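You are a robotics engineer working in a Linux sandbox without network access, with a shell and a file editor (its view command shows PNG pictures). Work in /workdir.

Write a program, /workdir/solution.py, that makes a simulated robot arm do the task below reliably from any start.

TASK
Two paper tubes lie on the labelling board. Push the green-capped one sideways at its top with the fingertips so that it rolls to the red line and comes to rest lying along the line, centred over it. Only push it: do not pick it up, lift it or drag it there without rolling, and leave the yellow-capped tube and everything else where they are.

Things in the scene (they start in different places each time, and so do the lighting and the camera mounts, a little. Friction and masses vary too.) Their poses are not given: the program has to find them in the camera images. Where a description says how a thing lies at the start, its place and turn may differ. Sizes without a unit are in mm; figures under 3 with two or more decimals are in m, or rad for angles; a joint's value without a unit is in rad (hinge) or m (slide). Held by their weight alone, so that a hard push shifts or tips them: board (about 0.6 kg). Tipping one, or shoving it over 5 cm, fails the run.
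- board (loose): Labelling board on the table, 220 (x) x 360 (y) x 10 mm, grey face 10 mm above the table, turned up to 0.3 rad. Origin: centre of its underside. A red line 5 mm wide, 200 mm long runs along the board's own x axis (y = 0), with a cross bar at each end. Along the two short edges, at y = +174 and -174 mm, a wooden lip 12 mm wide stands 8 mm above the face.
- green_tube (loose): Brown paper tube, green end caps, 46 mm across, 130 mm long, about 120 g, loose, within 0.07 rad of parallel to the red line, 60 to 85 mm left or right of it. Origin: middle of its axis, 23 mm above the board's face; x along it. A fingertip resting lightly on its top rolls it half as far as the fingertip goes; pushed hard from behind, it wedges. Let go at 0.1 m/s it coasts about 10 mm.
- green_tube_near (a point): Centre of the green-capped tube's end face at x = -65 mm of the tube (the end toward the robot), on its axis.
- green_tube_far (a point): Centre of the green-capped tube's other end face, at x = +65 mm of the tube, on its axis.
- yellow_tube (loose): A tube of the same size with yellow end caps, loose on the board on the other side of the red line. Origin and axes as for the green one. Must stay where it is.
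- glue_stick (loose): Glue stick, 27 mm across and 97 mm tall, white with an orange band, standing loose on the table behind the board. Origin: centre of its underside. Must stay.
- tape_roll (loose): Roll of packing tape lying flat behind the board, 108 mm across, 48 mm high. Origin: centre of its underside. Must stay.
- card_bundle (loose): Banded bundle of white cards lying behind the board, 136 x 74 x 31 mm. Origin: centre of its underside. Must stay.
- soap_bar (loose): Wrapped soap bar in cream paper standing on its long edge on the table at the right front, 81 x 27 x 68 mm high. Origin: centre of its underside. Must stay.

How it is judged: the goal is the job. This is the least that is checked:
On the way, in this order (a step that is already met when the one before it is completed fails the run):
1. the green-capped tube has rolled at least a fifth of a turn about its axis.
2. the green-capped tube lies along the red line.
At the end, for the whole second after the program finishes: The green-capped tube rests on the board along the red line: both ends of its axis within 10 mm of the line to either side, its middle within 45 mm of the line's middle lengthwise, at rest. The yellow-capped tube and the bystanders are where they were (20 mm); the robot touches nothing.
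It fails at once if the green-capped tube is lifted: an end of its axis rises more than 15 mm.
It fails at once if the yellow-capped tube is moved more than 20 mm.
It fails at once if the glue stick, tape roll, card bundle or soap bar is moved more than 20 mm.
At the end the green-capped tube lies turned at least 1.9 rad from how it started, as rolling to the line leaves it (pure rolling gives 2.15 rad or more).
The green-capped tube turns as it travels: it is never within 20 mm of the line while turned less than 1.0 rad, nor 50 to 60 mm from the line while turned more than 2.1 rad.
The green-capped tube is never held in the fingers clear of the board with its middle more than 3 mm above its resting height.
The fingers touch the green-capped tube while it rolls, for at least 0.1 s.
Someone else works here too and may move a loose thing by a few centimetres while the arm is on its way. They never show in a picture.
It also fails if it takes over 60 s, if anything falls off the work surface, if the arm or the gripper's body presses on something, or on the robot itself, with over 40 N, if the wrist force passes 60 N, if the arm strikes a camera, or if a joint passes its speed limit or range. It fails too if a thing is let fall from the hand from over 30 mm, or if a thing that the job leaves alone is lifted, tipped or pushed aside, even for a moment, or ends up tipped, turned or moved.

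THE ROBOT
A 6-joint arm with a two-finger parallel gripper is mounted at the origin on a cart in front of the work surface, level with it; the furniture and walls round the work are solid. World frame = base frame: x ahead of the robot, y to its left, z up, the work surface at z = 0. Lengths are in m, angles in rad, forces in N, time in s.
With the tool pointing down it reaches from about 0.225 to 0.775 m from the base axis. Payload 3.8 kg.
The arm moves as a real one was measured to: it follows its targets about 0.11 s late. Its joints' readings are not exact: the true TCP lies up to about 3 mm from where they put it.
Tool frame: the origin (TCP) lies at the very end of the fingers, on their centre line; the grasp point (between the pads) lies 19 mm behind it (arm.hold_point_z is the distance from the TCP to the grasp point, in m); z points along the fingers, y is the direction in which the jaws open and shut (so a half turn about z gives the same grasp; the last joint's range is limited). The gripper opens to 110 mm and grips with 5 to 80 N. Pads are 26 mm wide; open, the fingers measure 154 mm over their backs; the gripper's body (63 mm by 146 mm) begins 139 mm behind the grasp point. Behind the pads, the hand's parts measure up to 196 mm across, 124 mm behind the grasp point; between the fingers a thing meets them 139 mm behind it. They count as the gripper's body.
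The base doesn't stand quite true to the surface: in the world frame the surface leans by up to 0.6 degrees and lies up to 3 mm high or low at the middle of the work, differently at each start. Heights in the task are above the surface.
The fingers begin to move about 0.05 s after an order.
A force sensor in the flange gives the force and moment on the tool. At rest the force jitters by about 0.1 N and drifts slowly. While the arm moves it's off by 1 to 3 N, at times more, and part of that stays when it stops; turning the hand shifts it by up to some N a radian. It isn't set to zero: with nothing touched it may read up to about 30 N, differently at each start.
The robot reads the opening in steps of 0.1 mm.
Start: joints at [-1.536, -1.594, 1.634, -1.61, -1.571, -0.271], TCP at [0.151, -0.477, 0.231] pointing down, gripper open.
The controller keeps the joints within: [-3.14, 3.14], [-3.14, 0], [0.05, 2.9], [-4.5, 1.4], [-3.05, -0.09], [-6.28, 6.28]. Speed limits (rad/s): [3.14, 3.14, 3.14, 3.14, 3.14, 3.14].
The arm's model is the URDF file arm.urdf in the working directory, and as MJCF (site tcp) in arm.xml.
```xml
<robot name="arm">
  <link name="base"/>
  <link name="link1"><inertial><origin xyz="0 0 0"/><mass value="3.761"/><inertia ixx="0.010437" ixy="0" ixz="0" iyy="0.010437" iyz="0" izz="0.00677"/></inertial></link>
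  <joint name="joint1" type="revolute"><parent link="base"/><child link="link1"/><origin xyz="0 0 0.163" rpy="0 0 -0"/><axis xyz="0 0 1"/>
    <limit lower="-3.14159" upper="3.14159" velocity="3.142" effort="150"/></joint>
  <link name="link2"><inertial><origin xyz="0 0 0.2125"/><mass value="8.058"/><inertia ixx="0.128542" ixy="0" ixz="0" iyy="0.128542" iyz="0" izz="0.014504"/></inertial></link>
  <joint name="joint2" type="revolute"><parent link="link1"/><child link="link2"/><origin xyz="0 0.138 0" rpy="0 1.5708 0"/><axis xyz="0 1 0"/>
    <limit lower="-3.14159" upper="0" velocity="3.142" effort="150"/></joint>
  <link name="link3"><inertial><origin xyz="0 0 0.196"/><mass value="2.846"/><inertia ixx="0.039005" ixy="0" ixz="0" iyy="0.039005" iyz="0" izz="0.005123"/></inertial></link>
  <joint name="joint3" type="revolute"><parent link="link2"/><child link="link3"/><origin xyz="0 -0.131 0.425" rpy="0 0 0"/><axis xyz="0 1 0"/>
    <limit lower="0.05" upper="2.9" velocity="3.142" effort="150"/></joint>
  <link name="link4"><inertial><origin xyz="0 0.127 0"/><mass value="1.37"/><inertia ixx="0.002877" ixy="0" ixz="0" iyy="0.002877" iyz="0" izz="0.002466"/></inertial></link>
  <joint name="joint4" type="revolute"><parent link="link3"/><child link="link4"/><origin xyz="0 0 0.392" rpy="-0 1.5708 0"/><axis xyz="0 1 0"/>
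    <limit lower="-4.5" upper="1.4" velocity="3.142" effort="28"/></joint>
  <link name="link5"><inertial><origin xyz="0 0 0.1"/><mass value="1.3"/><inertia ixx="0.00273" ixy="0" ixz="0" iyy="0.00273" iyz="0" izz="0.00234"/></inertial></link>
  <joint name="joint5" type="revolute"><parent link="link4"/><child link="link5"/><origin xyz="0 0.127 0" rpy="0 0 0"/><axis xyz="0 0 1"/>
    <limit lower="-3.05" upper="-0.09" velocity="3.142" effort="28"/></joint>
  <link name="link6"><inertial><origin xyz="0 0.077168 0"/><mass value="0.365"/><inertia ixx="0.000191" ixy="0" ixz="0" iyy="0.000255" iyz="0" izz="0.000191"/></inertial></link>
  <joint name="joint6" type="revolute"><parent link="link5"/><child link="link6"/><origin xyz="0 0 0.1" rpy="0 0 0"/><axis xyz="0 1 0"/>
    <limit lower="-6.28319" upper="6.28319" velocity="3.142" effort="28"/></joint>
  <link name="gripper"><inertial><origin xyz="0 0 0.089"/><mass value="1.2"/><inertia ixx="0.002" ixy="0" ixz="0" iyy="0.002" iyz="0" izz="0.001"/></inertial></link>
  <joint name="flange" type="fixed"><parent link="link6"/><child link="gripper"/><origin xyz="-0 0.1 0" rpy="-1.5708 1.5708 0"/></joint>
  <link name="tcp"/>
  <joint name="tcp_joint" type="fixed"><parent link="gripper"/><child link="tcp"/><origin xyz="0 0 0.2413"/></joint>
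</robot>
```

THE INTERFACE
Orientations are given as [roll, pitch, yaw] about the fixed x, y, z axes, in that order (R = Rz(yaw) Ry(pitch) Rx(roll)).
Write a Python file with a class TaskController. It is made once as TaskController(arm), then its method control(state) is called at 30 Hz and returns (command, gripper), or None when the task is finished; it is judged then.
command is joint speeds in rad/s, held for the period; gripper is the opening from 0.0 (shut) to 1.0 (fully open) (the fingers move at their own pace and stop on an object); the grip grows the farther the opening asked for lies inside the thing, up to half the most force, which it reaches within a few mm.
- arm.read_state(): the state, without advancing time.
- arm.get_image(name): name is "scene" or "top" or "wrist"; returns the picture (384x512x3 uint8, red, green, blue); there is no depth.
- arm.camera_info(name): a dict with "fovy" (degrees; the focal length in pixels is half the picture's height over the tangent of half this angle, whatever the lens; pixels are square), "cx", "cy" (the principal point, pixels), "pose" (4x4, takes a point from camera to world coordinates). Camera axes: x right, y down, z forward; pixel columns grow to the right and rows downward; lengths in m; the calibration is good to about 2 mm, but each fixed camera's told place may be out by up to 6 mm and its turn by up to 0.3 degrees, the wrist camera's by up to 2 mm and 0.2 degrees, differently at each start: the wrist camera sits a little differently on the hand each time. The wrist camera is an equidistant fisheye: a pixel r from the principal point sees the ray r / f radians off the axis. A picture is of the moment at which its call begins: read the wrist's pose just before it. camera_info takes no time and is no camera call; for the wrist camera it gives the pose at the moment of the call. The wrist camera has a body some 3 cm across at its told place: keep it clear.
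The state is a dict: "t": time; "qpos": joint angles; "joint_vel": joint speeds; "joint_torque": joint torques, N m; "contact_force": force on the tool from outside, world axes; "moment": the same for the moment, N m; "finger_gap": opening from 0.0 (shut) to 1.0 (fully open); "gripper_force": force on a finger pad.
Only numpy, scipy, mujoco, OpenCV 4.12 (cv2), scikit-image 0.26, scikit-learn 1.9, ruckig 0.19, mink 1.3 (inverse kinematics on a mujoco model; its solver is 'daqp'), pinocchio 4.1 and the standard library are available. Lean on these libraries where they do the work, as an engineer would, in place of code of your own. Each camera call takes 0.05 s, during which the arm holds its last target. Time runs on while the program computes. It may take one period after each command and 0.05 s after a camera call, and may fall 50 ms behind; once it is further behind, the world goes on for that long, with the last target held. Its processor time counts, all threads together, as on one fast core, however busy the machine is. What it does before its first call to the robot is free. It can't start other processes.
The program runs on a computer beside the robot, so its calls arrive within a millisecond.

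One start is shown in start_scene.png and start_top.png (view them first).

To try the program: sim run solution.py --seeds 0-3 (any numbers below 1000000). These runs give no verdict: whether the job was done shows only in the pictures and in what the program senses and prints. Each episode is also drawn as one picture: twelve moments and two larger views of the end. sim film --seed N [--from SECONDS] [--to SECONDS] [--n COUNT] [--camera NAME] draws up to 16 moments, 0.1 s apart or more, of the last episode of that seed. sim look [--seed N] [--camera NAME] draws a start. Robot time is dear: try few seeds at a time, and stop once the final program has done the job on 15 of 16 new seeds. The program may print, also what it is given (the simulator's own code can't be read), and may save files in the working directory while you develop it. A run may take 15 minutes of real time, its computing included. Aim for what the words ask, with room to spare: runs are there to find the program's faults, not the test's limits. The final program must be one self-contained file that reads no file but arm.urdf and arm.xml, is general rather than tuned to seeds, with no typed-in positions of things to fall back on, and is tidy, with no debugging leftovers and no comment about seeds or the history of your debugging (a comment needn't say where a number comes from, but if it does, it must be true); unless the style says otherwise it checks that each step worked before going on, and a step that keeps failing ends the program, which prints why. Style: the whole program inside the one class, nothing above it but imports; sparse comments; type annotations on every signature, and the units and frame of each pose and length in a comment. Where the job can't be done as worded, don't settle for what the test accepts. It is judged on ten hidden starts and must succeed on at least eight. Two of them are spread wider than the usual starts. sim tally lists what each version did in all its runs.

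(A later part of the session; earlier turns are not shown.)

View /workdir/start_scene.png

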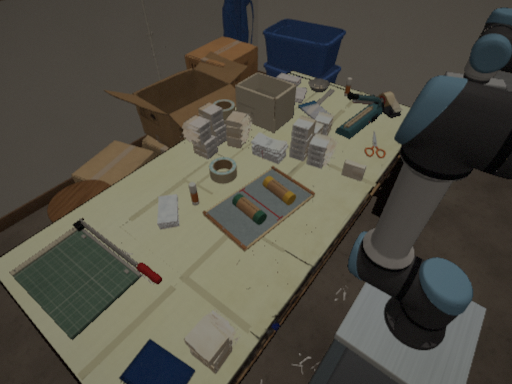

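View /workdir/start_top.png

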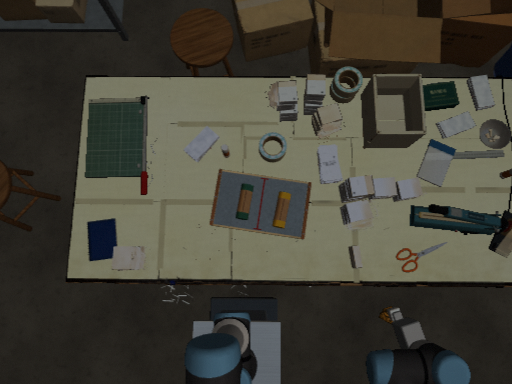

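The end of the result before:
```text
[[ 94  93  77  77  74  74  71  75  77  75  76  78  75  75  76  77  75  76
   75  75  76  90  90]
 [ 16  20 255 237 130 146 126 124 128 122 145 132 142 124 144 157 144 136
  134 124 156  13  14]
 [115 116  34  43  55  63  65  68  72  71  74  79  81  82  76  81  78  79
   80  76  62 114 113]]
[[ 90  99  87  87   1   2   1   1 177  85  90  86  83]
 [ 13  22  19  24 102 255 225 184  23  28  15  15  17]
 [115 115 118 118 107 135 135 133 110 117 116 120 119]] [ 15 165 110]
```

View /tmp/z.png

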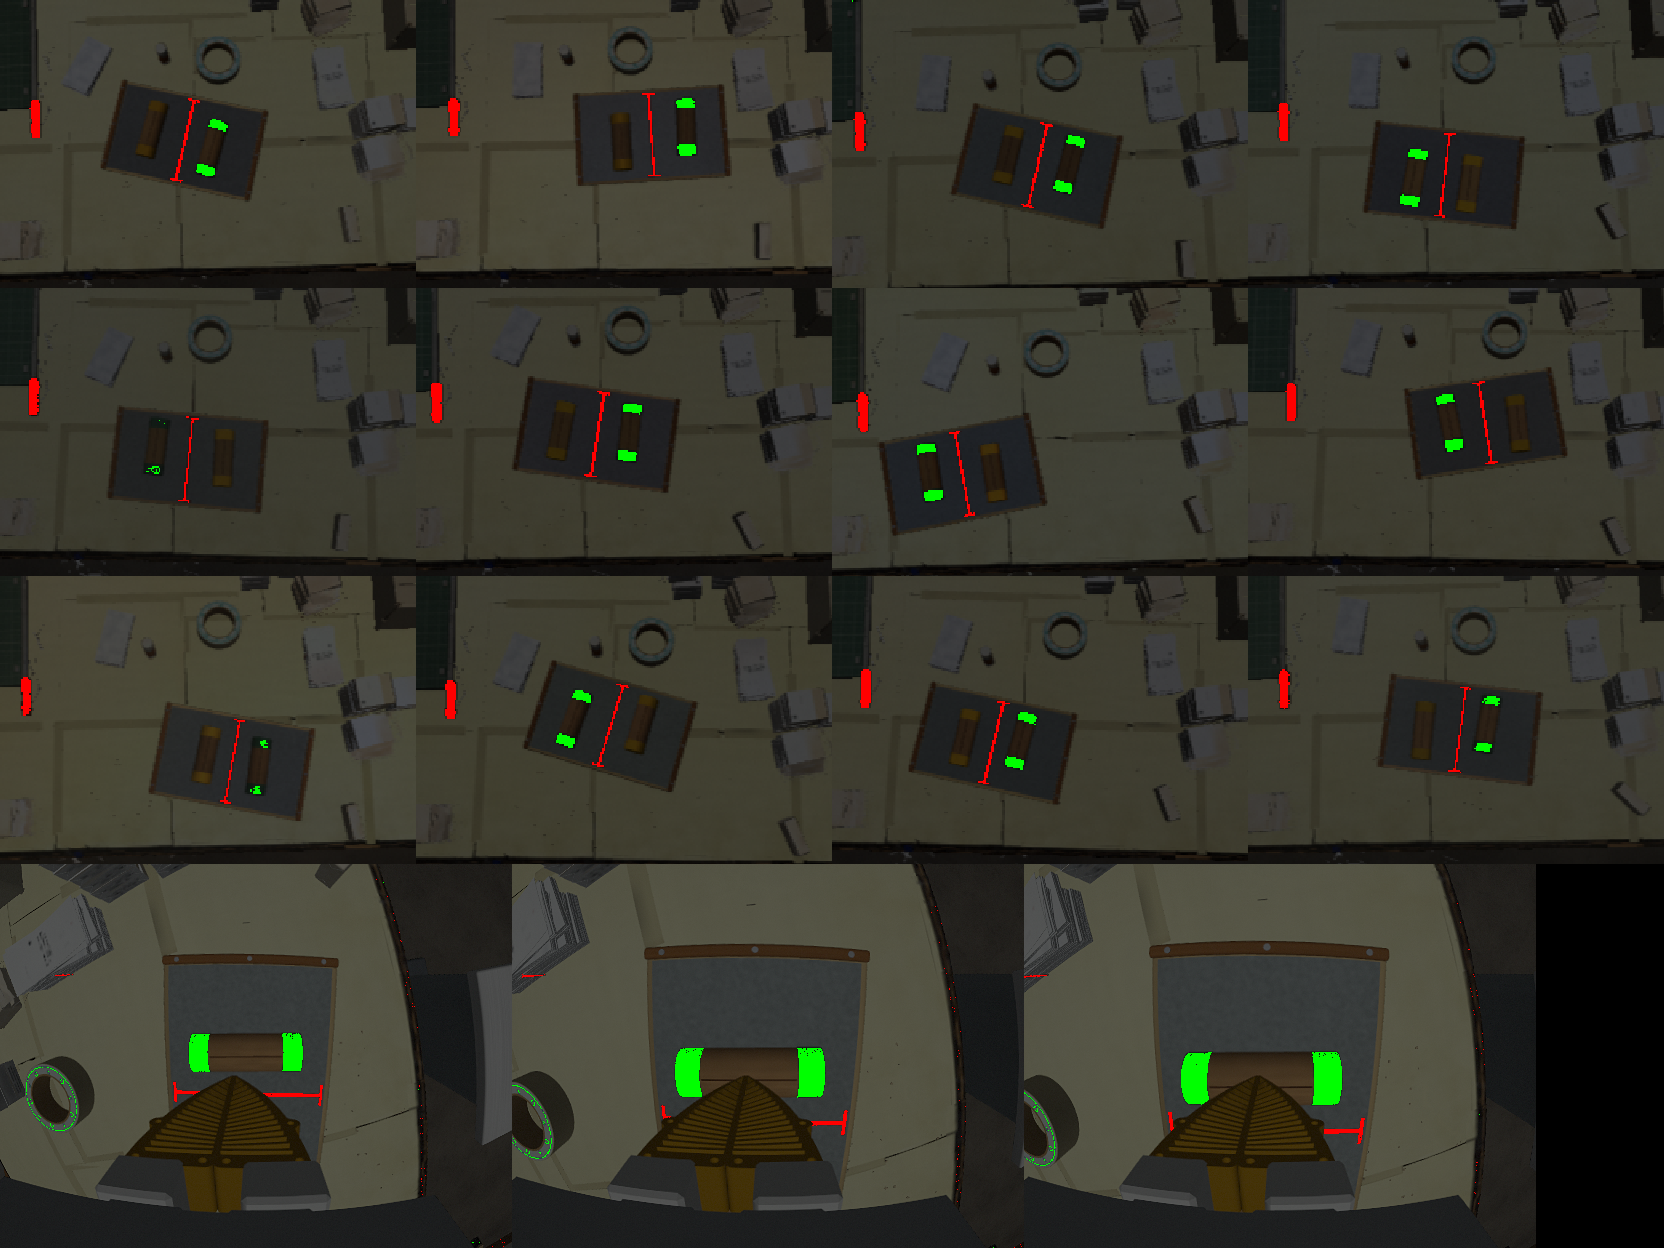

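```bash
cd /workdir; cat > solution.py <<'E'
import itertools
from typing import Any, Generator, Optional

import cv2
import mink
import mujoco
import numpy as np
import ruckig
from scipy.optimize import least_squares
from scipy.spatial.transform import Rotation
from skimage.measure import LineModelND, ransac


class TaskController:
    """Rolls the green-capped tube onto the red line with light fingertip strokes on its top.

    Lengths are in m, angles in rad, forces in N, times in s; poses are in the world frame.
    A hand pose is [x, y, z, heading]: the TCP, fingers down, and the heading of the tool's x axis.
    A flat pose (tube, line) is [x, y, heading]: the middle, and the heading of the long axis.
    """

    Steps = Generator[None, None, Any]

    class Failure(Exception):
        pass

    DT = 1 / 30  # s
    TIME_LIMIT = 52.0  # s, no stroke begins later
    TRIES = 3

    RADIUS = 0.023  # m, tube
    LENGTH = 0.130  # m, tube
    LINE_LENGTH = 0.200  # m
    FACE_Z = 0.010  # m, board's face above the surface

    JAWS = 0.85  # share of the full opening: one fingertip near each end of the tube
    STROKE = 0.022  # m of tube travel that keeps its top under the flat of the fingertips
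    STROKE_TURN = 0.04  # rad of steering in one stroke
    SURVEY_Z = 0.20  # m, world z of the TCP for the first wrist picture
    LOOK_BACK = 0.034  # m, TCP behind the tube's axis, so that the fingers do not hide it
    LOOK_UP = 0.020  # m, TCP above the tube's top
    HEIGHT_DOUBT = 0.010  # m, of the tube's top until it has been touched
    TOUCHED_DOUBT = 0.003  # m, and afterwards

    TOUCH_FORCE = 2.0  # N
    PRESS_FORCE = 4.0  # N
    MAX_FORCE = 15.0  # N
    YIELD_RATE = 0.0005  # m/s per N of force error
    TOUCH_SPEED = 0.007  # m/s

    CENTRE_TOLERANCE = 0.0015  # m, tube's middle across the line
    END_TOLERANCE = 0.004  # m, tube's ends across the line

    # Limits on [x, y, z, heading]: speed (m/s, rad/s), acceleration, jerk.
    TRAVEL = ([0.35, 0.35, 0.25, 1.5], [0.8, 0.8, 0.8, 3.0], [4.0, 4.0, 4.0, 15.0])
    NEAR = ([0.12, 0.12, 0.10, 0.6], [0.6, 0.6, 0.6, 2.0], [5.0, 5.0, 5.0, 15.0])
    ROLL = ([0.03, 0.03, 0.03, 0.1], [0.1, 0.1, 0.1, 0.4], [1.0, 1.0, 1.0, 4.0])

    def __init__(self, arm: Any) -> None:
        self.arm = arm
        self.config = mink.Configuration(mujoco.MjModel.from_xml_path("arm.xml"))
        self.task = mink.FrameTask("tcp", "site", position_cost=1.0, orientation_cost=1.0)
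        self.state = arm.read_state()
        self.config.update(np.array(self.state["qpos"]))
        tcp = self.config.get_transform_frame_to_world("tcp", "site").as_matrix()
        self.hand = np.append(tcp[:3, 3], np.arctan2(tcp[1, 0], tcp[0, 0]))  # commanded hand pose
        self.top_z = self.FACE_Z + 2 * self.RADIUS  # m, world z of the tube's top
        self.top_doubt = self.HEIGHT_DOUBT  # m
        self.tube = np.zeros(3)  # flat pose, valid after a look
        self.line = np.zeros(3)  # flat pose, valid after a look
        self.steps = self.job()

    def control(self, state: dict) -> Optional[tuple[np.ndarray, float]]:
        self.state = state
        try:
            next(self.steps)
        except StopIteration:
            return None
        except self.Failure as failure:
            print(f"Stopped: {failure}")
            return None
        return self.joint_speeds(), self.JAWS

    # ---- The job ----

    def job(self) -> Steps:
        yield from self.find_from_above()
        yield from self.survey()
        stalls = 0
        while True:
            before = self.errors()
            if self.is_placed():
                yield from self.wait(0.5)
                yield from self.look()
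                if self.is_placed():
                    break
                continue
            if self.state["t"] > self.TIME_LIMIT:
                yield from self.withdraw()
                raise self.Failure(f"out of time; {self.summary()}")
            rolled = yield from self.stroke(*self.plan_stroke())
            yield from self.look()
            change = np.abs(self.errors() - before) * [1.0, self.LENGTH / 2]
            stalls = 0 if rolled and change.max() > 0.0005 else stalls + 1
            if stalls >= self.TRIES:
                yield from self.withdraw()
                raise self.Failure(f"the strokes do not roll the tube; {self.summary()}")
        yield from self.withdraw()
        print(f"Done: {self.summary()}")

    def errors(self) -> np.ndarray:
        """The travel (m, to the tube's left) and the turn (rad) that put the tube on the line."""
        across = (self.line[:2] - self.tube[:2]) @ self.left(self.line[2])
        return np.array([across, self.line[2] - self.tube[2]])

    def is_placed(self) -> bool:
        across, turn = np.abs(self.errors())
        return across < self.CENTRE_TOLERANCE and across + turn * self.LENGTH / 2 < self.END_TOLERANCE

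    def summary(self) -> str:
        across, turn = np.abs(self.errors())
        return f"the tube's middle is {across * 1000:.1f} mm from the line, its axis {turn:.3f} rad off"

    def plan_stroke(self) -> tuple[float, float]:
        """Travel (m, to the tube's left) and turn (rad) of the next stroke."""
        across, turn = self.errors()
        strokes = max(1, np.ceil(abs(across) / self.STROKE))
        return across / strokes, float(np.clip(turn, -self.STROKE_TURN, self.STROKE_TURN))

    def stroke(self, travel: float, turn: float) -> Steps:
        """Rolls the tube by travel (m, to its left) and turn (rad); returns whether contact held."""
        shift = travel * self.left(self.tube[2])  # m, world xy
        heading = self.heading_across(self.tube[2])
        # The fingertips go twice as far as the tube: from half its travel behind its axis to half ahead.
        start = self.tube[:2] - shift / 2
        yield from self.move([*start, self.top_z + self.top_doubt, heading], self.NEAR)
        yield from self.wait(0.2)
        zero = yield from self.mean_force(0.2)
        rolled = yield from self.touch(zero)
        if rolled:
            rolled = yield from self.roll([*(start + 2 * shift), self.hand[2], heading + turn], zero)
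        yield from self.move([*self.hand[:2], self.top_z + self.LOOK_UP, self.hand[3]], self.NEAR)
        if rolled:
            self.tube += [*shift, turn]
        return rolled

    def touch(self, zero: np.ndarray) -> Steps:
        """Lowers the fingertips on to the tube; zero is the free force reading (N, world axes)."""
        floor = self.top_z - self.top_doubt - 0.002  # m, world z
        felt = 0
        while felt < 2 and self.hand[2] > floor:
            felt = felt + 1 if self.force(zero)[2] > self.TOUCH_FORCE else 0
            if not felt:
                self.hand[2] -= self.TOUCH_SPEED * self.DT
            yield
        steady = 0
        for _ in range(round(2.0 / self.DT)):
            if self.hand[2] <= floor or np.linalg.norm(self.force(zero)) > self.MAX_FORCE:
                break
            steady = steady + 1 if abs(self.force(zero)[2] - self.PRESS_FORCE) < 1.5 else 0
            if steady >= 5:
                self.top_z, self.top_doubt = self.hand[2] + 0.001, self.TOUCHED_DOUBT
                return True
            self.hand[2] += self.give_way(zero)
            yield
        self.top_z, self.top_doubt = self.FACE_Z + 2 * self.RADIUS, self.HEIGHT_DOUBT
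        return False

    def roll(self, goal: list[float], zero: np.ndarray) -> Steps:
        """Draws the fingertips level to the hand pose goal under a light, steady press."""
        path = self.path(goal, self.ROLL)
        for pose in path + [path[-1]] * 5:
            z = self.hand[2] + self.give_way(zero)  # m, world z
            if np.linalg.norm(self.force(zero)) > self.MAX_FORCE or z < goal[2] - 0.003:
                return False
            self.hand = np.array([pose[0], pose[1], z, pose[3]])
            yield
        return True

    def withdraw(self) -> Steps:
        yield from self.move([*self.hand[:2], self.top_z + 0.08, self.hand[3]], self.TRAVEL)
        yield from self.wait(0.3)

    # ---- Looking ----

    def find_from_above(self) -> Steps:
        for camera in ("top", "scene") * self.TRIES:
            if self.observe(camera, tracking=False):
                return
            yield from self.wait(0.2)
        raise self.Failure("the fixed cameras do not show the green-capped tube beside the red line")

    def survey(self) -> Steps:
        """Brings the hand over the tube, the wrist camera on the side of the line, and looks."""
        heading = self.tube[2] - np.sign(self.errors()[0]) * np.pi / 2
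        heading = self.hand[3] + self.wrap(heading - self.hand[3], 2 * np.pi)
        yield from self.move([*self.tube[:2], self.hand[2], heading], self.TRAVEL)
        yield from self.wait(0.25)
        self.observe("wrist", tracking=False)
        yield from self.look()

    def look(self) -> Steps:
        """Measures tube and line from close by, or failing that from higher up."""
        for _ in range(self.TRIES):
            heading = self.heading_across(self.tube[2])
            expected = self.tube[:2].copy()  # m, world xy
            behind = expected + self.LOOK_BACK * self.ahead(heading)  # m, world xy
            limits = self.TRAVEL if self.hand[2] > self.top_z + 2 * self.LOOK_UP else self.NEAR
            yield from self.move([*behind, self.top_z + self.LOOK_UP, heading], limits)
            yield from self.wait(0.25)
            if self.observe("wrist", tracking=True):
                if np.linalg.norm(self.tube[:2] - expected) < 0.008:
                    return
                continue
            yield from self.move([*behind, self.SURVEY_Z, heading], self.TRAVEL)
            yield from self.wait(0.25)
            self.observe("wrist", tracking=False)
        raise self.Failure("the wrist camera gives no steady view of the tube and the line")

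    def observe(self, camera: str, tracking: bool) -> bool:
        """Updates tube and line from one picture; when tracking, the line may be partly hidden."""
        info = dict(self.arm.camera_info(camera), fisheye=camera == "wrist")
        image = self.arm.get_image(camera)
        for tube in self.find_tubes(image, info):
            line = self.find_line(image, info, tube, tracking)
            if line is not None:
                self.tube, self.line = tube, line
                return True
        return False

    def find_tubes(self, image: np.ndarray, info: dict) -> list[np.ndarray]:
        """Flat poses of the pairs of green caps that fit the tube's outline, best first."""
        smooth = cv2.GaussianBlur(image, (3, 3), 0.6)
        green_hue = cv2.inRange(cv2.cvtColor(smooth, cv2.COLOR_RGB2HSV), (48, 0, 10), (95, 255, 255)) > 0
        red, green = smooth[..., 0].astype(np.float32), smooth[..., 1].astype(np.float32)
        axis_z = self.top_z - self.RADIUS  # m, world z
        pixel = (info["pose"][2, 3] - axis_z) / self.focal_length(info)  # m per pixel
        for ratio in (0.78, 0.85, 0.68):
            mask = (green_hue & (red < ratio * green)).astype(np.uint8)
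            caps = []
            for contour in cv2.findContours(mask, cv2.RETR_EXTERNAL, cv2.CHAIN_APPROX_NONE)[0]:
                if len(contour) < 10:
                    continue
                outline = self.on_plane(contour[:, 0], info, axis_z)  # m, world xy
                area = cv2.contourArea(outline.astype(np.float32))  # m^2
                if 4e-4 < area < 4e-3 and np.linalg.norm(outline.mean(0)) < 0.85:
                    caps.append(outline)
            fits = [
                self.fit_tube(a, b, info["pose"][:3, 3], axis_z)
                for a, b in itertools.combinations(caps, 2)
                if 0.085 < np.linalg.norm(a.mean(0) - b.mean(0)) < 0.140
            ]
            misfits = sorted((misfit, i) for i, (_, misfit) in enumerate(fits))
            tubes = [fits[i][0] for misfit, i in misfits if misfit < 0.0006 + 0.7 * pixel]
            if tubes:
                return tubes
        return []

    def fit_tube(self, a: np.ndarray, b: np.ndarray, eye: np.ndarray, z: float) -> tuple[np.ndarray, float]:
        """Flat pose and misfit (m) of a cylinder whose outline matches the caps' convex hull.

        a and b (m, world xy) are the caps' outlines as cast from eye (m, world) on the plane at z (m).
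        """
        angles = np.linspace(0, 2 * np.pi, 48, endpoint=False)
        circle = np.array([np.cos(angles), np.sin(angles)])
        extent = (np.vstack([a, b]) @ circle).max(0)

        def residuals(p: np.ndarray) -> np.ndarray:
            # p is the flat pose and the margin (m) that thresholding adds to the outline.
            ring = p[:2] + np.outer(self.RADIUS * circle[0], self.left(p[2]))
            half = self.LENGTH / 2 * self.ahead(p[2])
            scale = (eye[2] - z) / (eye[2] - z - self.RADIUS * circle[1])
            rims = eye[:2] + (np.array([ring - half, ring + half]) - eye[:2]) * scale[:, None]
            return (rims.reshape(-1, 2) @ circle).max(0) + p[3] - extent

        dx, dy = a.mean(0) - b.mean(0)
        guess = [*(a.mean(0) + b.mean(0)) / 2, self.wrap(np.arctan2(dy, dx), np.pi), 0.0]
        fit = least_squares(residuals, guess, loss="soft_l1", f_scale=0.001, x_scale="jac", max_nfev=15)
        return fit.x[:3], float(np.sqrt(np.mean(fit.fun**2)) + max(0.0, abs(fit.x[3]) - 0.004))

    def find_line(self, image: np.ndarray, info: dict, tube: np.ndarray, tracking: bool) -> Optional[np.ndarray]:
        """Flat pose of the red line near the flat pose tube."""
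        hue, saturation, value = cv2.split(cv2.cvtColor(image, cv2.COLOR_RGB2HSV))
        mask = ((hue < 5) | (hue > 165)) & (saturation > 85) & (value > 35)
        points = self.on_plane(np.argwhere(mask)[:, ::-1], info, self.top_z - 2 * self.RADIUS)  # m, world xy
        along, across = np.abs(self.in_frame(points, tube))
        # Beside the tube only part of the line's width shows, which would bias the fit.
        beside = (along < self.LENGTH / 2 + 0.01) & (across < self.RADIUS + 0.008)
        points = points[(along < 0.17) & (across < 0.16) & ~beside]
        if tracking:
            points = points[np.abs(self.in_frame(points, self.line)[1]) < 0.04]
        if len(points) < 20:
            return None
        model, inliers = ransac(points, LineModelND, 2, 0.004, max_trials=40, rng=0)
        if model is not None:
            origin, direction = model.origin, model.direction
            low, high = np.percentile((points[inliers] - origin) @ direction, [1, 99])
            heading = tube[2] + self.wrap(np.arctan2(direction[1], direction[0]) - tube[2], np.pi)
            if abs(high - low - self.LINE_LENGTH) < 0.025 and abs(heading - tube[2]) < 0.6:
                return np.array([*(origin + direction * (low + high) / 2), heading])
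        if tracking:
            along, across = self.in_frame(points, self.line)
            stem = across[np.abs(along) < self.LINE_LENGTH / 2 - 0.005]
            if len(stem) > 10 and abs(np.median(stem)) < 0.002:
                return self.line
        return None

    def on_plane(self, pixels: np.ndarray, info: dict, z: float) -> np.ndarray:
        """World xy (m) at which the rays of pixels (column, row) meet the level plane at z (m)."""
        rays = (pixels - [info["cx"], info["cy"]]) / self.focal_length(info)
        if info["fisheye"]:
            angle = np.linalg.norm(rays, axis=1, keepdims=True) + 1e-9
            rays = rays * np.tan(angle) / angle
        rays = np.c_[rays, np.ones(len(rays))] @ info["pose"][:3, :3].T
        eye = info["pose"][:3, 3]
        return eye[:2] + rays[:, :2] * (z - eye[2]) / np.minimum(rays[:, 2:], -1e-3)

    @staticmethod
    def focal_length(info: dict) -> float:
        return 192 / np.tan(np.radians(info["fovy"]) / 2)  # pixels

    # ---- Moving and feeling ----

    def joint_speeds(self) -> np.ndarray:
        """Joint speeds (rad/s) that bring the joint targets to the commanded hand pose in one period."""
        rotation = Rotation.from_euler("xyz", [np.pi, 0.0, self.hand[3]]).as_matrix()
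        self.task.set_target(mink.SE3.from_rotation_and_translation(mink.SO3.from_matrix(rotation), self.hand[:3]))
        before = self.config.q
        for _ in range(2):
            speeds = mink.solve_ik(self.config, [self.task], self.DT, "daqp", damping=1e-6)
            self.config.integrate_inplace(speeds, self.DT)
        return (self.config.q - before) / self.DT

    def path(self, goal: list[float], limits: tuple) -> list[np.ndarray]:
        """Hand poses, one per period, along a straight line to the hand pose goal."""
        request = ruckig.InputParameter(4)
        request.current_position, request.target_position = list(self.hand), list(goal)
        request.max_velocity, request.max_acceleration, request.max_jerk = limits
        request.synchronization = ruckig.Synchronization.Phase
        trajectory = ruckig.Trajectory(4)
        ruckig.Ruckig(4).calculate(request, trajectory)
        times = np.linspace(0, trajectory.duration, int(trajectory.duration / self.DT) + 2)
        return [np.array(trajectory.at_time(t)[0]) for t in times[1:]]

    def move(self, goal: list[float], limits: tuple) -> Steps:
        for pose in self.path(goal, limits):
            self.hand = pose
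            yield

    def wait(self, duration: float) -> Steps:
        for _ in range(round(duration / self.DT)):
            yield

    def mean_force(self, duration: float) -> Steps:
        readings = []
        for _ in self.wait(duration):
            readings.append(self.state["contact_force"])
            yield
        return np.mean(readings, axis=0)

    def force(self, zero: np.ndarray) -> np.ndarray:
        return self.state["contact_force"] - zero  # N, world axes

    def give_way(self, zero: np.ndarray) -> float:
        """The rise (m) in this period that steers the press towards PRESS_FORCE."""
        return (self.force(zero)[2] - self.PRESS_FORCE) * self.YIELD_RATE * self.DT

    # ---- Plane geometry ----

    def heading_across(self, axis: float) -> float:
        """The hand heading (rad) nearest the present one that spreads the jaws along axis (rad)."""
        return self.hand[3] + self.wrap(axis + np.pi / 2 - self.hand[3], np.pi)

    def in_frame(self, points: np.ndarray, pose: np.ndarray) -> np.ndarray:
        """Rows along and across (m) of points (m, world xy) in the frame of a flat pose."""
        return np.array([self.ahead(pose[2]), self.left(pose[2])]) @ (points - pose[:2]).T

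    @staticmethod
    def ahead(heading: float) -> np.ndarray:
        return np.array([np.cos(heading), np.sin(heading)])

    @staticmethod
    def left(heading: float) -> np.ndarray:
        return np.array([-np.sin(heading), np.cos(heading)])

    @staticmethod
    def wrap(angle: float, period: float) -> float:
        return (angle + period / 2) % period - period / 2
E
cat > dev/off.py <<'E'
import sys,pickle,glob,cv2,numpy as np,time
sys.path.insert(0,'.'); from solution import TaskController as T
np.set_printoptions(precision=4,suppress=True,linewidth=200)
P=[pickle.load(open(f,'rb')) for f in sorted(glob.glob('dev/p0_*.pkl'))]
class A:
    def read_state(s): return P[0][0]
    def camera_info(s,n): return s.c
    def get_image(s,n): return s.im
a=A(); t=T(a); t0=time.time(); print(t.hand,t.joint_speeds(),time.time()-t0)
def go(n,c,im,tr=False):
    a.c,a.im=c,im; t0=time.process_time(); ok=t.observe(n,tr); print(n,ok,t.tube,t.line,t.errors(),round(time.process_time()-t0,3))
for p in P:
    for n in('top','scene'): go(n,*p[1][n])
for f in sorted(glob.glob('pics/look_*.png'))+['start_top.png']:
    if f!='pics/look_1.png': go('top',P[0][1]['top'][0],cv2.imread(f)[...,::-1].copy())
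for i,p in enumerate(pickle.load(open('dev/log1.pkl','rb'))[1]): go(*p[:3],tr=i>1)
E
python dev/off.py
```

```text
[ 0.1505 -0.4768  0.2311  1.8766] [-0.     -0.0001  0.0001 -0.0002  0.     -0.    ] 0.002970457077026367
top True [0.6136 0.0265 0.2461] [0.5879 0.1067 0.2729] [0.0842 0.0267] 0.028
scene True [0.6179 0.0228 0.2645] [0.593  0.1021 0.2721] [0.083  0.0077] 0.017
top True [ 0.5258 -0.134  -0.2563] [ 0.541  -0.075  -0.2954] [ 0.0609 -0.0391] 0.016
scene False [ 0.5258 -0.134  -0.2563] [ 0.541  -0.075  -0.2954] [ 0.0609 -0.0391] 0.017
top True [ 0.5917 -0.0362  0.1856] [ 0.5922 -0.1177  0.1381] [-0.0809 -0.0475] 0.036
top True [ 0.4621 -0.1632 -0.1719] [ 0.4758 -0.1044 -0.2058] [ 0.0604 -0.0339] 0.022
top True [ 0.5746  0.0651 -0.3688] [ 0.561  -0.0189 -0.3217] [-0.084   0.0471] 0.013
top True [ 0.5237 -0.0048 -0.2917] [ 0.5223  0.0582 -0.244 ] [0.0608 0.0477] 0.014
top True [ 0.5594 -0.1208 -0.2154] [ 0.5517 -0.0597 -0.1491] [0.0593 0.0663] 0.014
top True [0.6136 0.0265 0.2461] [0.5879 0.1067 0.2729] [0.0842 0.0267] 0.014
top True [ 0.56   -0.058  -0.2833] [ 0.5826  0.0041 -0.2388] [0.0656 0.0445] 0.013
top True [ 0.6069 -0.1934 -0.0052] [ 0.5939 -0.1136  0.0471] [0.0803 0.0523] 0.014
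top True [ 0.522  -0.1166 -0.2759] [ 0.5241 -0.0439 -0.2514] [0.0709 0.0245] 0.015
top True [ 0.4955  0.0475 -0.1845] [ 0.5022 -0.0228 -0.1334] [-0.0688  0.0511] 0.013
top True [ 0.5391  0.0685 -0.1482] [ 0.5101 -0.0034 -0.1167] [-0.0748  0.0314] 0.021
top True [ 0.5697 -0.0624 -0.1235] [ 0.568   0.0124 -0.165 ] [ 0.0736 -0.0415] 0.014
top True [0.4833 0.2025 0.1524] [0.4796 0.1312 0.1767] [-0.0696  0.0242] 0.015
top True [ 0.5623 -0.0323 -0.1932] [ 0.5567 -0.0913 -0.1728] [-0.059   0.0204] 0.018
top True [ 0.5258 -0.134  -0.2563] [ 0.541  -0.075  -0.2954] [ 0.0609 -0.0391] 0.017
wrist True [ 0.522  -0.1336 -0.263 ] [ 0.5378 -0.0733 -0.2913] [ 0.0623 -0.0283] 0.015
wrist True [ 0.5218 -0.1337 -0.2644] [ 0.5376 -0.0745 -0.3096] [ 0.0611 -0.0452] 0.015
scene False [ 0.5218 -0.1337 -0.2644] [ 0.5376 -0.0745 -0.3096] [ 0.0611 -0.0452] 0.015
top False [ 0.5218 -0.1337 -0.2644] [ 0.5376 -0.0745 -0.3096] [ 0.0611 -0.0452] 0.008
wrist True [ 0.5217 -0.1337 -0.2643] [ 0.5381 -0.0724 -0.2833] [ 0.0634 -0.019 ] 0.013
wrist True [ 0.5208 -0.1371 -0.2635] [ 0.5372 -0.0754 -0.3195] [ 0.0637 -0.056 ] 0.014
wrist True [ 0.5198 -0.1408 -0.2642] [ 0.5372 -0.0754 -0.3195] [ 0.0676 -0.0553] 0.016
wrist True [ 0.5186 -0.1449 -0.2679] [ 0.5372 -0.0754 -0.3195] [ 0.0718 -0.0516] 0.015
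wrist True [ 0.5174 -0.149  -0.2751] [ 0.5372 -0.0754 -0.3195] [ 0.0761 -0.0444] 0.015
wrist False [ 0.5174 -0.149  -0.2751] [ 0.5372 -0.0754 -0.3195] [ 0.0761 -0.0444] 0.023
wrist True [ 0.5161 -0.1536 -0.2762] [ 0.5372 -0.0754 -0.3195] [ 0.0809 -0.0433] 0.013
```

```bash
cd /workdir; python - <<'E'
s=open('solution.py').read()
a=s.index("        model, inliers = ransac"); b=s.index("        if tracking:\n            along, across = self.in_frame(points, self.line)")
s=s[:a]+'''        line = self.fit_line(points)
        if line is not None and abs(line[2] - tube[2]) < 0.6:
            return line
'''+s[b:]
s=s.replace('''    def on_plane(''','''    def fit_line(self, points: np.ndarray) -> Optional[np.ndarray]:
        """Flat pose of the line through red points (m, world xy), if both its ends show."""
        _, stem = ransac(points, LineModelND, 2, 0.004, max_trials=40, rng=0)
        if stem is None:
            return None
        for _ in range(3):
            dx, dy, x, y = cv2.fitLine(points[stem].astype(np.float32), cv2.DIST_L2, 0, 0.01, 0.01).ravel()
            line = np.array([x, y, self.wrap(np.arctan2(dy, dx), np.pi)], dtype=float)
            along, across = self.in_frame(points, line)
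            low, high = np.percentile(along[np.abs(across) < 0.005], [1, 99])
            line[:2] += (low + high) / 2 * self.ahead(line[2])
            along -= (low + high) / 2
            # The cross bars are left out of the stem.
            stem = (np.abs(across) < 0.005) & (np.abs(along) < self.LINE_LENGTH / 2 - 0.007)
            ends = min(np.sum(stem & (along > 0.05)), np.sum(stem & (along < -0.05)))
            if ends < 5 or abs(high - low - self.LINE_LENGTH) > 0.025:
                return None
        return line

    def on_plane(''')
open('solution.py','w').write(s)
E
python dev/off.py | cut -c1-110
cat > dev/tail.py <<'E'

import pickle, time
Base=TaskController
class TaskController(Base):
    def __init__(s,arm):
        np.set_printoptions(precision=4,suppress=True,linewidth=200)
        super().__init__(arm); s.log=[]; s.pics=[]; s.F=[]
    def control(s,st):
        r=super().control(st); s.log.append((st['t'],s.hand.copy(),st['contact_force'],st['moment']))
        if r is None: pickle.dump((s.log,s.pics),open('/workdir/dev/run_%d.pkl'%(time.time()),'wb'))
        return r
    def find_tubes(s,im,info):
        s.pics.append((s.state['t'],info,im,s.top_z)); return super().find_tubes(im,info)
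    def observe(s,c,tracking):
        old=s.line; ok=super().observe(c,tracking)
        print('%.1f'%s.state['t'],c,ok,'tube',s.tube,'line',s.line,'kept' if s.line is old else 'new ','err',s.errors(),'len %.1f'%(1e3*s.in_frame(s.tube[None,:2],s.line)[0,0])); return ok
    def force(s,z):
        f=super().force(z); s.F.append(f); return f
    def roll(s,g,z):
        pk=np.max(s.F,0)[2]; s.F=[]; r=yield from super().roll(g,z); F=np.array(s.F); s.F=[]
        print('   roll',r,'top %.4f touchpk %.1f Fz %.1f..%.1f Fxy %.1f dz %.1f'%(s.top_z,pk,F[:,2].min(),F[:,2].max(),np.linalg.norm(F[:,:2],axis=1).max(),1e3*(s.hand[2]-g[2]))); return r
    def touch(s,z):
        r=yield from super().touch(z)
        if not r: print('   NO TOUCH',s.hand,s.F[-1])
        return r
E
cat solution.py dev/tail.py > dev/logged.py; sim run dev/logged.py --seeds 0-1
```

```text
[ 0.1505 -0.4768  0.2311  1.8766] [-0.     -0.0001  0.0001 -0.0002  0.     -0.    ] 0.0013875961303710938
top True [0.6136 0.0265 0.2461] [0.5883 0.1071 0.2679] [0.0844 0.0218] 0.031
scene True [0.6179 0.0228 0.2645] [0.593  0.1021 0.2725] [0.083 0.008] 0.016
top True [ 0.5258 -0.134  -0.2563] [ 0.5422 -0.0755 -0.2946] [ 0.0608 -0.0384] 0.016
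scene False [ 0.5258 -0.134  -0.2563] [ 0.5422 -0.0755 -0.2946] [ 0.0608 -0.0384] 0.015
top True [ 0.5917 -0.0362  0.1856] [ 0.5924 -0.1178  0.1365] [-0.0809 -0.0491] 0.018
top True [ 0.4621 -0.1632 -0.1719] [ 0.4751 -0.1043 -0.2054] [ 0.0603 -0.0335] 0.025
top True [ 0.5746  0.0651 -0.3688] [ 0.5605 -0.0188 -0.3165] [-0.0841  0.0523] 0.017
top True [ 0.5237 -0.0048 -0.2917] [ 0.5223  0.0582 -0.2442] [0.0609 0.0476] 0.018
top True [ 0.5594 -0.1208 -0.2154] [ 0.5517 -0.0597 -0.147 ] [0.0593 0.0684] 0.016
top True [0.6136 0.0265 0.2461] [0.5883 0.1071 0.2679] [0.0844 0.0218] 0.016
top True [ 0.56   -0.058  -0.2833] [ 0.583   0.0039 -0.2399] [0.0656 0.0433] 0.015
top True [ 0.6069 -0.1934 -0.0052] [ 0.5939 -0.1136  0.0477] [0.0803 0.0528] 0.015
top True [ 0.522  -0.1166 -0.2759] [ 0.5237 -0.0438 -0.2453] [0.071  0.0306] 0.018
top True [ 0.4955  0.0475 -0.1845] [ 0.502  -0.0228 -0.1337] [-0.0688  0.0508] 0.021
top True [ 0.5391  0.0685 -0.1482] [ 0.5101 -0.0033 -0.1155] [-0.0747  0.0327] 0.026
top True [ 0.5697 -0.0624 -0.1235] [ 0.5683  0.0121 -0.1689] [ 0.0732 -0.0454] 0.019
top True [0.4833 0.2025 0.1524] [0.4799 0.1314 0.1781] [-0.0694  0.0256] 0.021
top True [ 0.5623 -0.0323 -0.1932] [ 0.5567 -0.0913 -0.1696] [-0.0591  0.0236] 0.019
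top True [ 0.5258 -0.134  -0.2563] [ 0.5422 -0.0755 -0.2946] [ 0.0608 -0.0384] 0.019
wrist True [ 0.522  -0.1336 -0.263 ] [ 0.5377 -0.0733 -0.292 ] [ 0.0622 -0.0289] 0.016
wrist True [ 0.5218 -0.1337 -0.2644] [ 0.5377 -0.0733 -0.292 ] [ 0.0624 -0.0276] 0.016
scene False [ 0.5218 -0.1337 -0.2644] [ 0.5377 -0.0733 -0.292 ] [ 0.0624 -0.0276] 0.015
top False [ 0.5218 -0.1337 -0.2644] [ 0.5377 -0.0733 -0.292 ] [ 0.0624 -0.0276] 0.008
wrist True [ 0.5217 -0.1337 -0.2643] [ 0.5377 -0.0733 -0.292 ] [ 0.0624 -0.0277] 0.015
wrist True [ 0.5208 -0.1371 -0.2635] [ 0.5377 -0.0733 -0.292 ] [ 0.0659 -0.0284] 0.016
wrist True [ 0.5198 -0.1408 -0.2642] [ 0.5377 -0.0733 -0.292 ] [ 0.0698 -0.0278] 0.014
wrist True [ 0.5186 -0.1449 -0.2679] [ 0.5377 -0.0733 -0.292 ] [ 0.074  -0.0241] 0.015
wrist True [ 0.5174 -0.149  -0.2751] [ 0.5377 -0.0733 -0.292 ] [ 0.0784 -0.0169] 0.015
wrist False [ 0.5174 -0.149  -0.2751] [ 0.5377 -0.0733 -0.292 ] [ 0.0784 -0.0169] 0.023
wrist True [ 0.5161 -0.1536 -0.2762] [ 0.5377 -0.0733 -0.292 ] [ 0.0831 -0.0157] 0.017
seed 0: ran (23.95 s)
  peaks (forces smoothed over 0.04 s; joint_speed as a share of its limit): {'wrist_N': 6.04, 'joint_speed': 0.29}
  printed:
    0.0 top True tube [ 0.5258 -0.134  -0.2563] line [ 0.5422 -0.0755 -0.2946] new  err [ 0.0608 -0.0384] len 1.3
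    2.8 wrist True tube [ 0.5191 -0.1382 -0.2659] line [ 0.5352 -0.0782 -0.2894] new  err [ 0.0621 -0.0235] len 1.7
    4.2 wrist True tube [ 0.5199 -0.1384 -0.2612] line [ 0.5356 -0.0779 -0.2907] new  err [ 0.0624 -0.0295] len 2.3
       roll True top 0.0569 touchpk 3.7 Fz 3.3..5.5 Fxy 1.2 dz 0.4
    10.2 wrist True tube [ 0.5258 -0.1179 -0.2903] line [ 0.536  -0.0784 -0.2895] new  err [0.0408 0.0007] len 1.5
       roll True top 0.0569 touchpk 3.7 Fz 3.5..5.8 Fxy 1.4 dz 0.5
    15.4 wrist True tube [ 0.5316 -0.0983 -0.2902] line [ 0.536  -0.0785 -0.288 ] new  err [0.0202 0.0021] len 1.4
       roll True top 0.0569 touchpk 3.9 Fz 3.7..6.0 Fxy 1.7 dz 0.6
    20.5 wrist True tube [ 0.5377 -0.0783 -0.29  ] line [ 0.5358 -0.0789 -0.2895] new  err [-0.0011  0.0005] len 1.7
    21.5 wrist True tube [ 0.5377 -0.0783 -0.2898] line [ 0.5359 -0.0784 -0.2893] new  err [-0.0007  0.0005] len 1.6
    Done: the tube's middle is 0.7 mm from the line, its axis 0.001 rad off
seed 1: ran (30.07 s)
  peaks (forces smoothed over 0.04 s; joint_speed as a share of its limit): {'wrist_N': 5.44, 'joint_speed': 0.28}
  printed:
    0.0 top True tube [0.6136 0.0265 0.2461] line [0.5883 0.1071 0.2679] new  err [0.0844 0.0218] len 3.0
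    3.1 wrist True tube [0.6141 0.0143 0.2559] line [0.5895 0.0955 0.2689] new  err [0.0848 0.013 ] len 2.1
    4.5 wrist True tube [0.6143 0.0146 0.2562] line [0.5892 0.0955 0.2671] new  err [0.0846 0.0109] len 2.9
       roll True top 0.0543 touchpk 3.6 Fz 3.5..5.3 Fxy 1.7 dz 0.3
    10.9 wrist True tube [0.6089 0.0348 0.2555] line [0.5886 0.0954 0.2679] new  err [0.0638 0.0124] len 3.5
       roll True top 0.0546 touchpk 4.0 Fz 3.3..5.3 Fxy 1.1 dz 0.2
    16.1 wrist True tube [0.6035 0.0556 0.2563] line [0.5878 0.0949 0.2692] new  err [0.042  0.0129] len 4.7
       roll True top 0.0543 touchpk 3.9 Fz 3.6..5.3 Fxy 1.1 dz 0.4
    21.4 wrist True tube [0.5982 0.0759 0.259 ] line [0.5893 0.0953 0.2714] new  err [0.0211 0.0124] len 3.4
       roll True top 0.0546 touchpk 3.5 Fz 3.5..5.3 Fxy 1.3 dz 0.3
    26.5 wrist True tube [0.5927 0.0967 0.2593] line [0.5897 0.0948 0.2699] new  err [-0.001   0.0106] len 3.4
    27.6 wrist True tube [0.5927 0.0967 0.2568] line [0.589  0.095  0.2709] new  err [-0.0006  0.0141] len 4.0
    Done: the tube's middle is 0.6 mm from the line, its axis 0.014 rad off
seed 0 drawn, picture: /workdir/pics/film_5_0.png
seed 1 drawn, picture: /workdir/pics/film_5_1.png
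2 run
```

View /workdir/pics/film_5_1.png

```bash
cd /workdir; python - <<'E'
import pickle,glob,cv2,numpy as np
np.set_printoptions(precision=3,suppress=True,linewidth=200)
rows=[]
for f in sorted(glob.glob('dev/run_*.pkl')):
    log,pics=pickle.load(open(f,'rb'))
    w=[p[2][40:330,60:420,::-1] for p in pics[1:]]; rows.append(np.hstack([w[1],w[2],w[3],w[-1]]))
    L=[l for l in log if 4.5<l[0]<11]; z=[l for l in L if 5<l[0]<5.3]; f0=np.mean([l[2] for l in z],0); m0=np.mean([l[3] for l in z],0)
    for i in range(0,len(L)-6,6):
        h=L[i][1][3]; R=np.array([[np.cos(h),np.sin(h),0],[-np.sin(h),np.cos(h),0],[0,0,1]])
        print(round(L[i][0],1),L[i][1]*[1e3,1e3,1e3,1],R@(np.mean([l[2] for l in L[i:i+6]],0)-f0),R@(np.mean([l[3] for l in L[i:i+6]],0)-m0))
cv2.imwrite('/tmp/z.png',np.vstack(rows))
E
```

View /tmp/z.png

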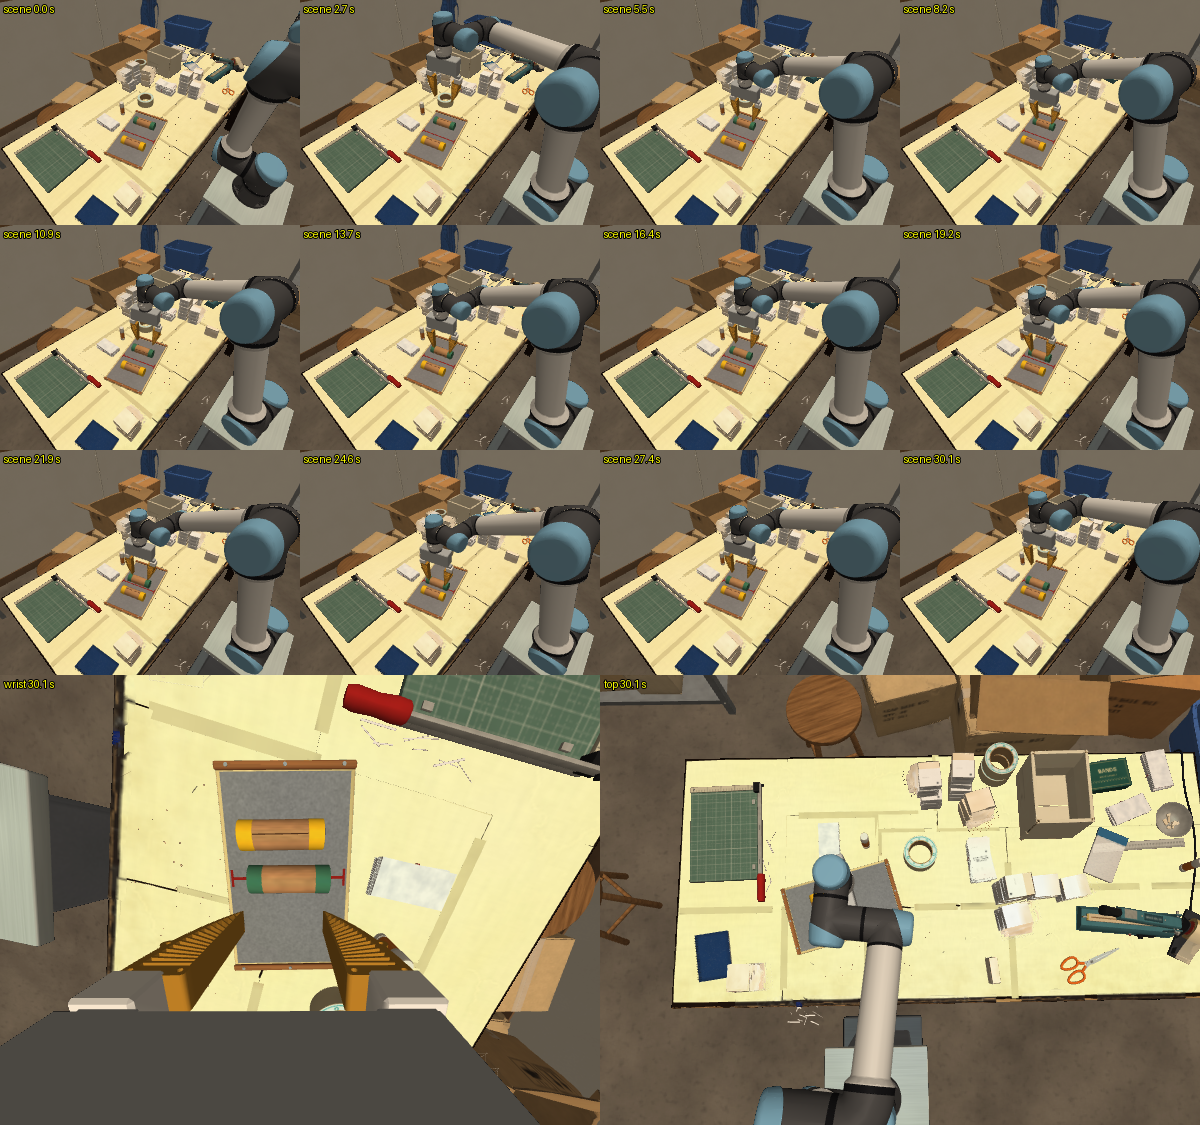

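```text
4.5 [ 514.568 -156.942   69.763    4.449] [0.085 0.085 0.172] [ 0.001 -0.021 -0.001]
4.7 [ 517.242 -148.474   66.013    4.451] [-0.338  0.116 -0.113] [ 0.004  0.081 -0.002]
4.9 [ 517.251 -148.444   66.       4.451] [-0.168  0.038 -0.002] [-0.     0.005  0.003]
5.1 [ 517.251 -148.444   66.       4.451] [ 0.001  0.034 -0.034] [-0.001 -0.001 -0.003]
5.3 [ 517.251 -148.444   64.833    4.451] [-0.244  0.066  0.104] [0.003 0.002 0.001]
5.5 [ 517.251 -148.444   63.433    4.451] [-0.117  0.039  0.335] [ 0.004  0.001 -0.   ]
5.7 [ 517.251 -148.444   62.033    4.451] [-0.227  0.272  0.149] [0.007 0.007 0.   ]
5.9 [ 517.251 -148.444   60.633    4.451] [-0.392  0.244  0.198] [0.008 0.012 0.004]
6.1 [ 517.251 -148.444   59.233    4.451] [-0.399  0.134  0.066] [0.008 0.017 0.003]
6.3 [ 517.251 -148.444   57.833    4.451] [-0.515  0.194  0.25 ] [0.011 0.017 0.004]
6.5 [ 517.251 -148.444   56.433    4.451] [-0.361  0.045  1.859] [-0.062 -0.003  0.006]
6.7 [ 517.251 -148.444   55.935    4.451] [-0.439 -0.329  3.456] [-0.157 -0.026  0.013]
6.9 [ 517.35  -148.072   55.887    4.451] [-0.183 -0.481  3.65 ] [-0.19  -0.059  0.013]
7.1 [ 518.296 -144.535   55.863    4.448] [-0.146 -0.653  4.161] [-0.243 -0.062  0.028]
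7.3 [ 519.859 -138.687   55.892    4.444] [ 0.105 -0.595  4.993] [-0.336 -0.034  0.055]
7.5 [ 521.438 -132.778   56.005    4.44 ] [-0.26  -0.518  5.272] [-0.312  0.006  0.068]
7.7 [ 523.018 -126.87    56.126    4.435] [-0.424 -0.24   4.805] [-0.193  0.001  0.065]
7.9 [ 524.597 -120.961   56.209    4.431] [-0.367 -0.041  4.566] [-0.069 -0.012  0.061]
8.1 [ 526.177 -115.052   56.262    4.427] [-0.109  0.091  4.48 ] [ 0.037 -0.029  0.051]
8.3 [ 527.552 -109.908   56.312    4.423] [-0.119  0.229  4.44 ] [ 0.124 -0.015  0.048]
8.5 [ 527.993 -108.256   56.345    4.422] [-0.249  0.503  3.68 ] [ 0.174 -0.008  0.049]
8.7 [ 527.995 -108.25    56.317    4.422] [-0.237  0.521  3.488] [ 0.181 -0.019  0.051]
8.9 [ 527.995 -108.25    61.684    4.422] [ 0.107 -0.344  0.07 ] [0.034 0.    0.003]
9.1 [ 527.995 -108.25    75.2      4.422] [-0.287 -0.153  0.427] [-0.006  0.018  0.003]
9.3 [ 527.93  -108.471   76.923    4.422] [-0.906  0.079  0.012] [0.    0.064 0.005]
9.5 [ 524.533 -120.122   76.923    4.422] [-1.13   0.152  0.131] [-0.005  0.124  0.004]
9.7 [ 518.05  -142.352   76.923    4.422] [-0.243 -0.143  0.058] [-0.002 -0.032  0.004]
9.9 [ 515.573 -150.845   76.923    4.422] [-0.189 -0.426  0.109] [-0.005 -0.071  0.003]
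10.1 [ 515.565 -150.872   76.923    4.422] [-0.755 -0.217  0.168] [-0.005  0.022  0.004]
10.4 [ 515.824 -150.05    76.32     4.422] [-0.377 -0.188  0.567] [-0.008 -0.044  0.005]
10.6 [ 520.119 -136.413   66.32     4.422] [0.087 0.384 0.71 ] [ 0.007 -0.015  0.001]
10.8 [ 522.857 -127.719   59.945    4.422] [-0.607 -0.322  0.056] [-0.006  0.096  0.002]
4.5 [622.701 -18.548  75.987   4.968] [ 0.234 -0.264 -0.173] [-0.002 -0.084 -0.009]
4.8 [620.557  -9.932  72.237   4.968] [ 1.127 -0.022 -0.048] [ 0.001 -0.144  0.001]
5.0 [617.193   3.583  66.355   4.969] [ 0.131 -0.19  -0.025] [-0.001  0.024 -0.001]
5.2 [616.991   4.398  66.      4.969] [0.191 0.13  0.162] [-0.    -0.05  -0.001]
5.4 [616.991   4.398  66.      4.969] [0.315 0.165 0.206] [-0.001 -0.066  0.002]
5.6 [616.991   4.398  65.3     4.969] [ 0.208 -0.005  0.197] [-0.    -0.068 -0.002]
5.8 [616.991   4.398  63.9     4.969] [ 0.373 -0.153  0.067] [-0.001 -0.067 -0.004]
6.0 [616.991   4.398  62.5     4.969] [ 0.295 -0.229  0.156] [-0.002 -0.066 -0.007]
6.2 [616.991   4.398  61.1     4.969] [ 0.195 -0.443 -0.047] [-0.004 -0.061 -0.011]
6.4 [616.991   4.398  59.7     4.969] [ 0.227 -0.324 -0.046] [-0.003 -0.064 -0.009]
6.6 [616.991   4.398  58.3     4.969] [ 0.28  -0.094  0.019] [-0.002 -0.066 -0.003]
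6.8 [616.991   4.398  56.9     4.969] [ 0.099  0.066 -0.053] [ 0.    -0.062 -0.   ]
7.0 [616.991   4.398  55.5     4.969] [0.398 0.217 0.269] [-0.009 -0.067  0.003]
7.2 [616.991   4.398  54.1     4.969] [ 0.594 -0.259  1.654] [-0.089 -0.08   0.002]
7.4 [616.991   4.398  53.384   4.969] [ 0.71  -0.623  3.546] [-0.2   -0.107  0.005]
7.6 [616.947   4.564  53.329   4.969] [ 0.938 -0.704  3.983] [-0.23  -0.139  0.004]
7.8 [616.164   7.553  53.312   4.969] [ 1.145 -0.707  4.382] [-0.263 -0.15   0.011]
8.0 [614.639  13.374  53.344   4.971] [ 0.903 -0.712  5.177] [-0.341 -0.099  0.002]
8.2 [613.07   19.365  53.444   4.973] [ 0.692 -0.984  4.987] [-0.39  -0.064 -0.015]
8.4 [611.501  25.355  53.528   4.974] [ 0.613 -0.882  4.982] [-0.387 -0.067 -0.027]
8.6 [609.932  31.346  53.59    4.976] [ 0.614 -0.864  4.502] [-0.365 -0.08  -0.038]
8.8 [608.363  37.336  53.617   4.977] [ 0.683 -0.963  4.501] [-0.35  -0.096 -0.046]
9.0 [606.896  42.934  53.643   4.979] [ 0.793 -0.617  4.145] [-0.309 -0.069 -0.049]
9.2 [606.286  45.265  53.64    4.979] [ 0.524 -0.432  4.117] [-0.27  -0.055 -0.051]
9.4 [606.273  45.314  53.627   4.98 ] [ 0.487 -0.569  4.084] [-0.254 -0.075 -0.054]
9.6 [606.273  45.314  56.948   4.98 ] [ 0.499 -0.138  0.706] [-0.072 -0.067 -0.013]
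9.8 [606.273  45.314  71.027   4.98 ] [ 0.554 -0.322 -0.237] [-0.003 -0.056 -0.008]
10.0 [606.281  45.286  74.349   4.98 ] [ 0.316  0.01  -0.368] [-0.002 -0.029 -0.002]
10.2 [608.61   36.685  74.349   4.98 ] [-0.054  0.18  -0.19 ] [-0.003  0.059  0.001]
10.4 [614.673  14.303  74.349   4.98 ] [ 0.448  0.133 -0.124] [-0.    -0.086 -0.005]
10.6 [617.866   2.516  74.349   4.98 ] [ 0.888  0.062 -0.393] [-0.001 -0.163  0.   ]
```

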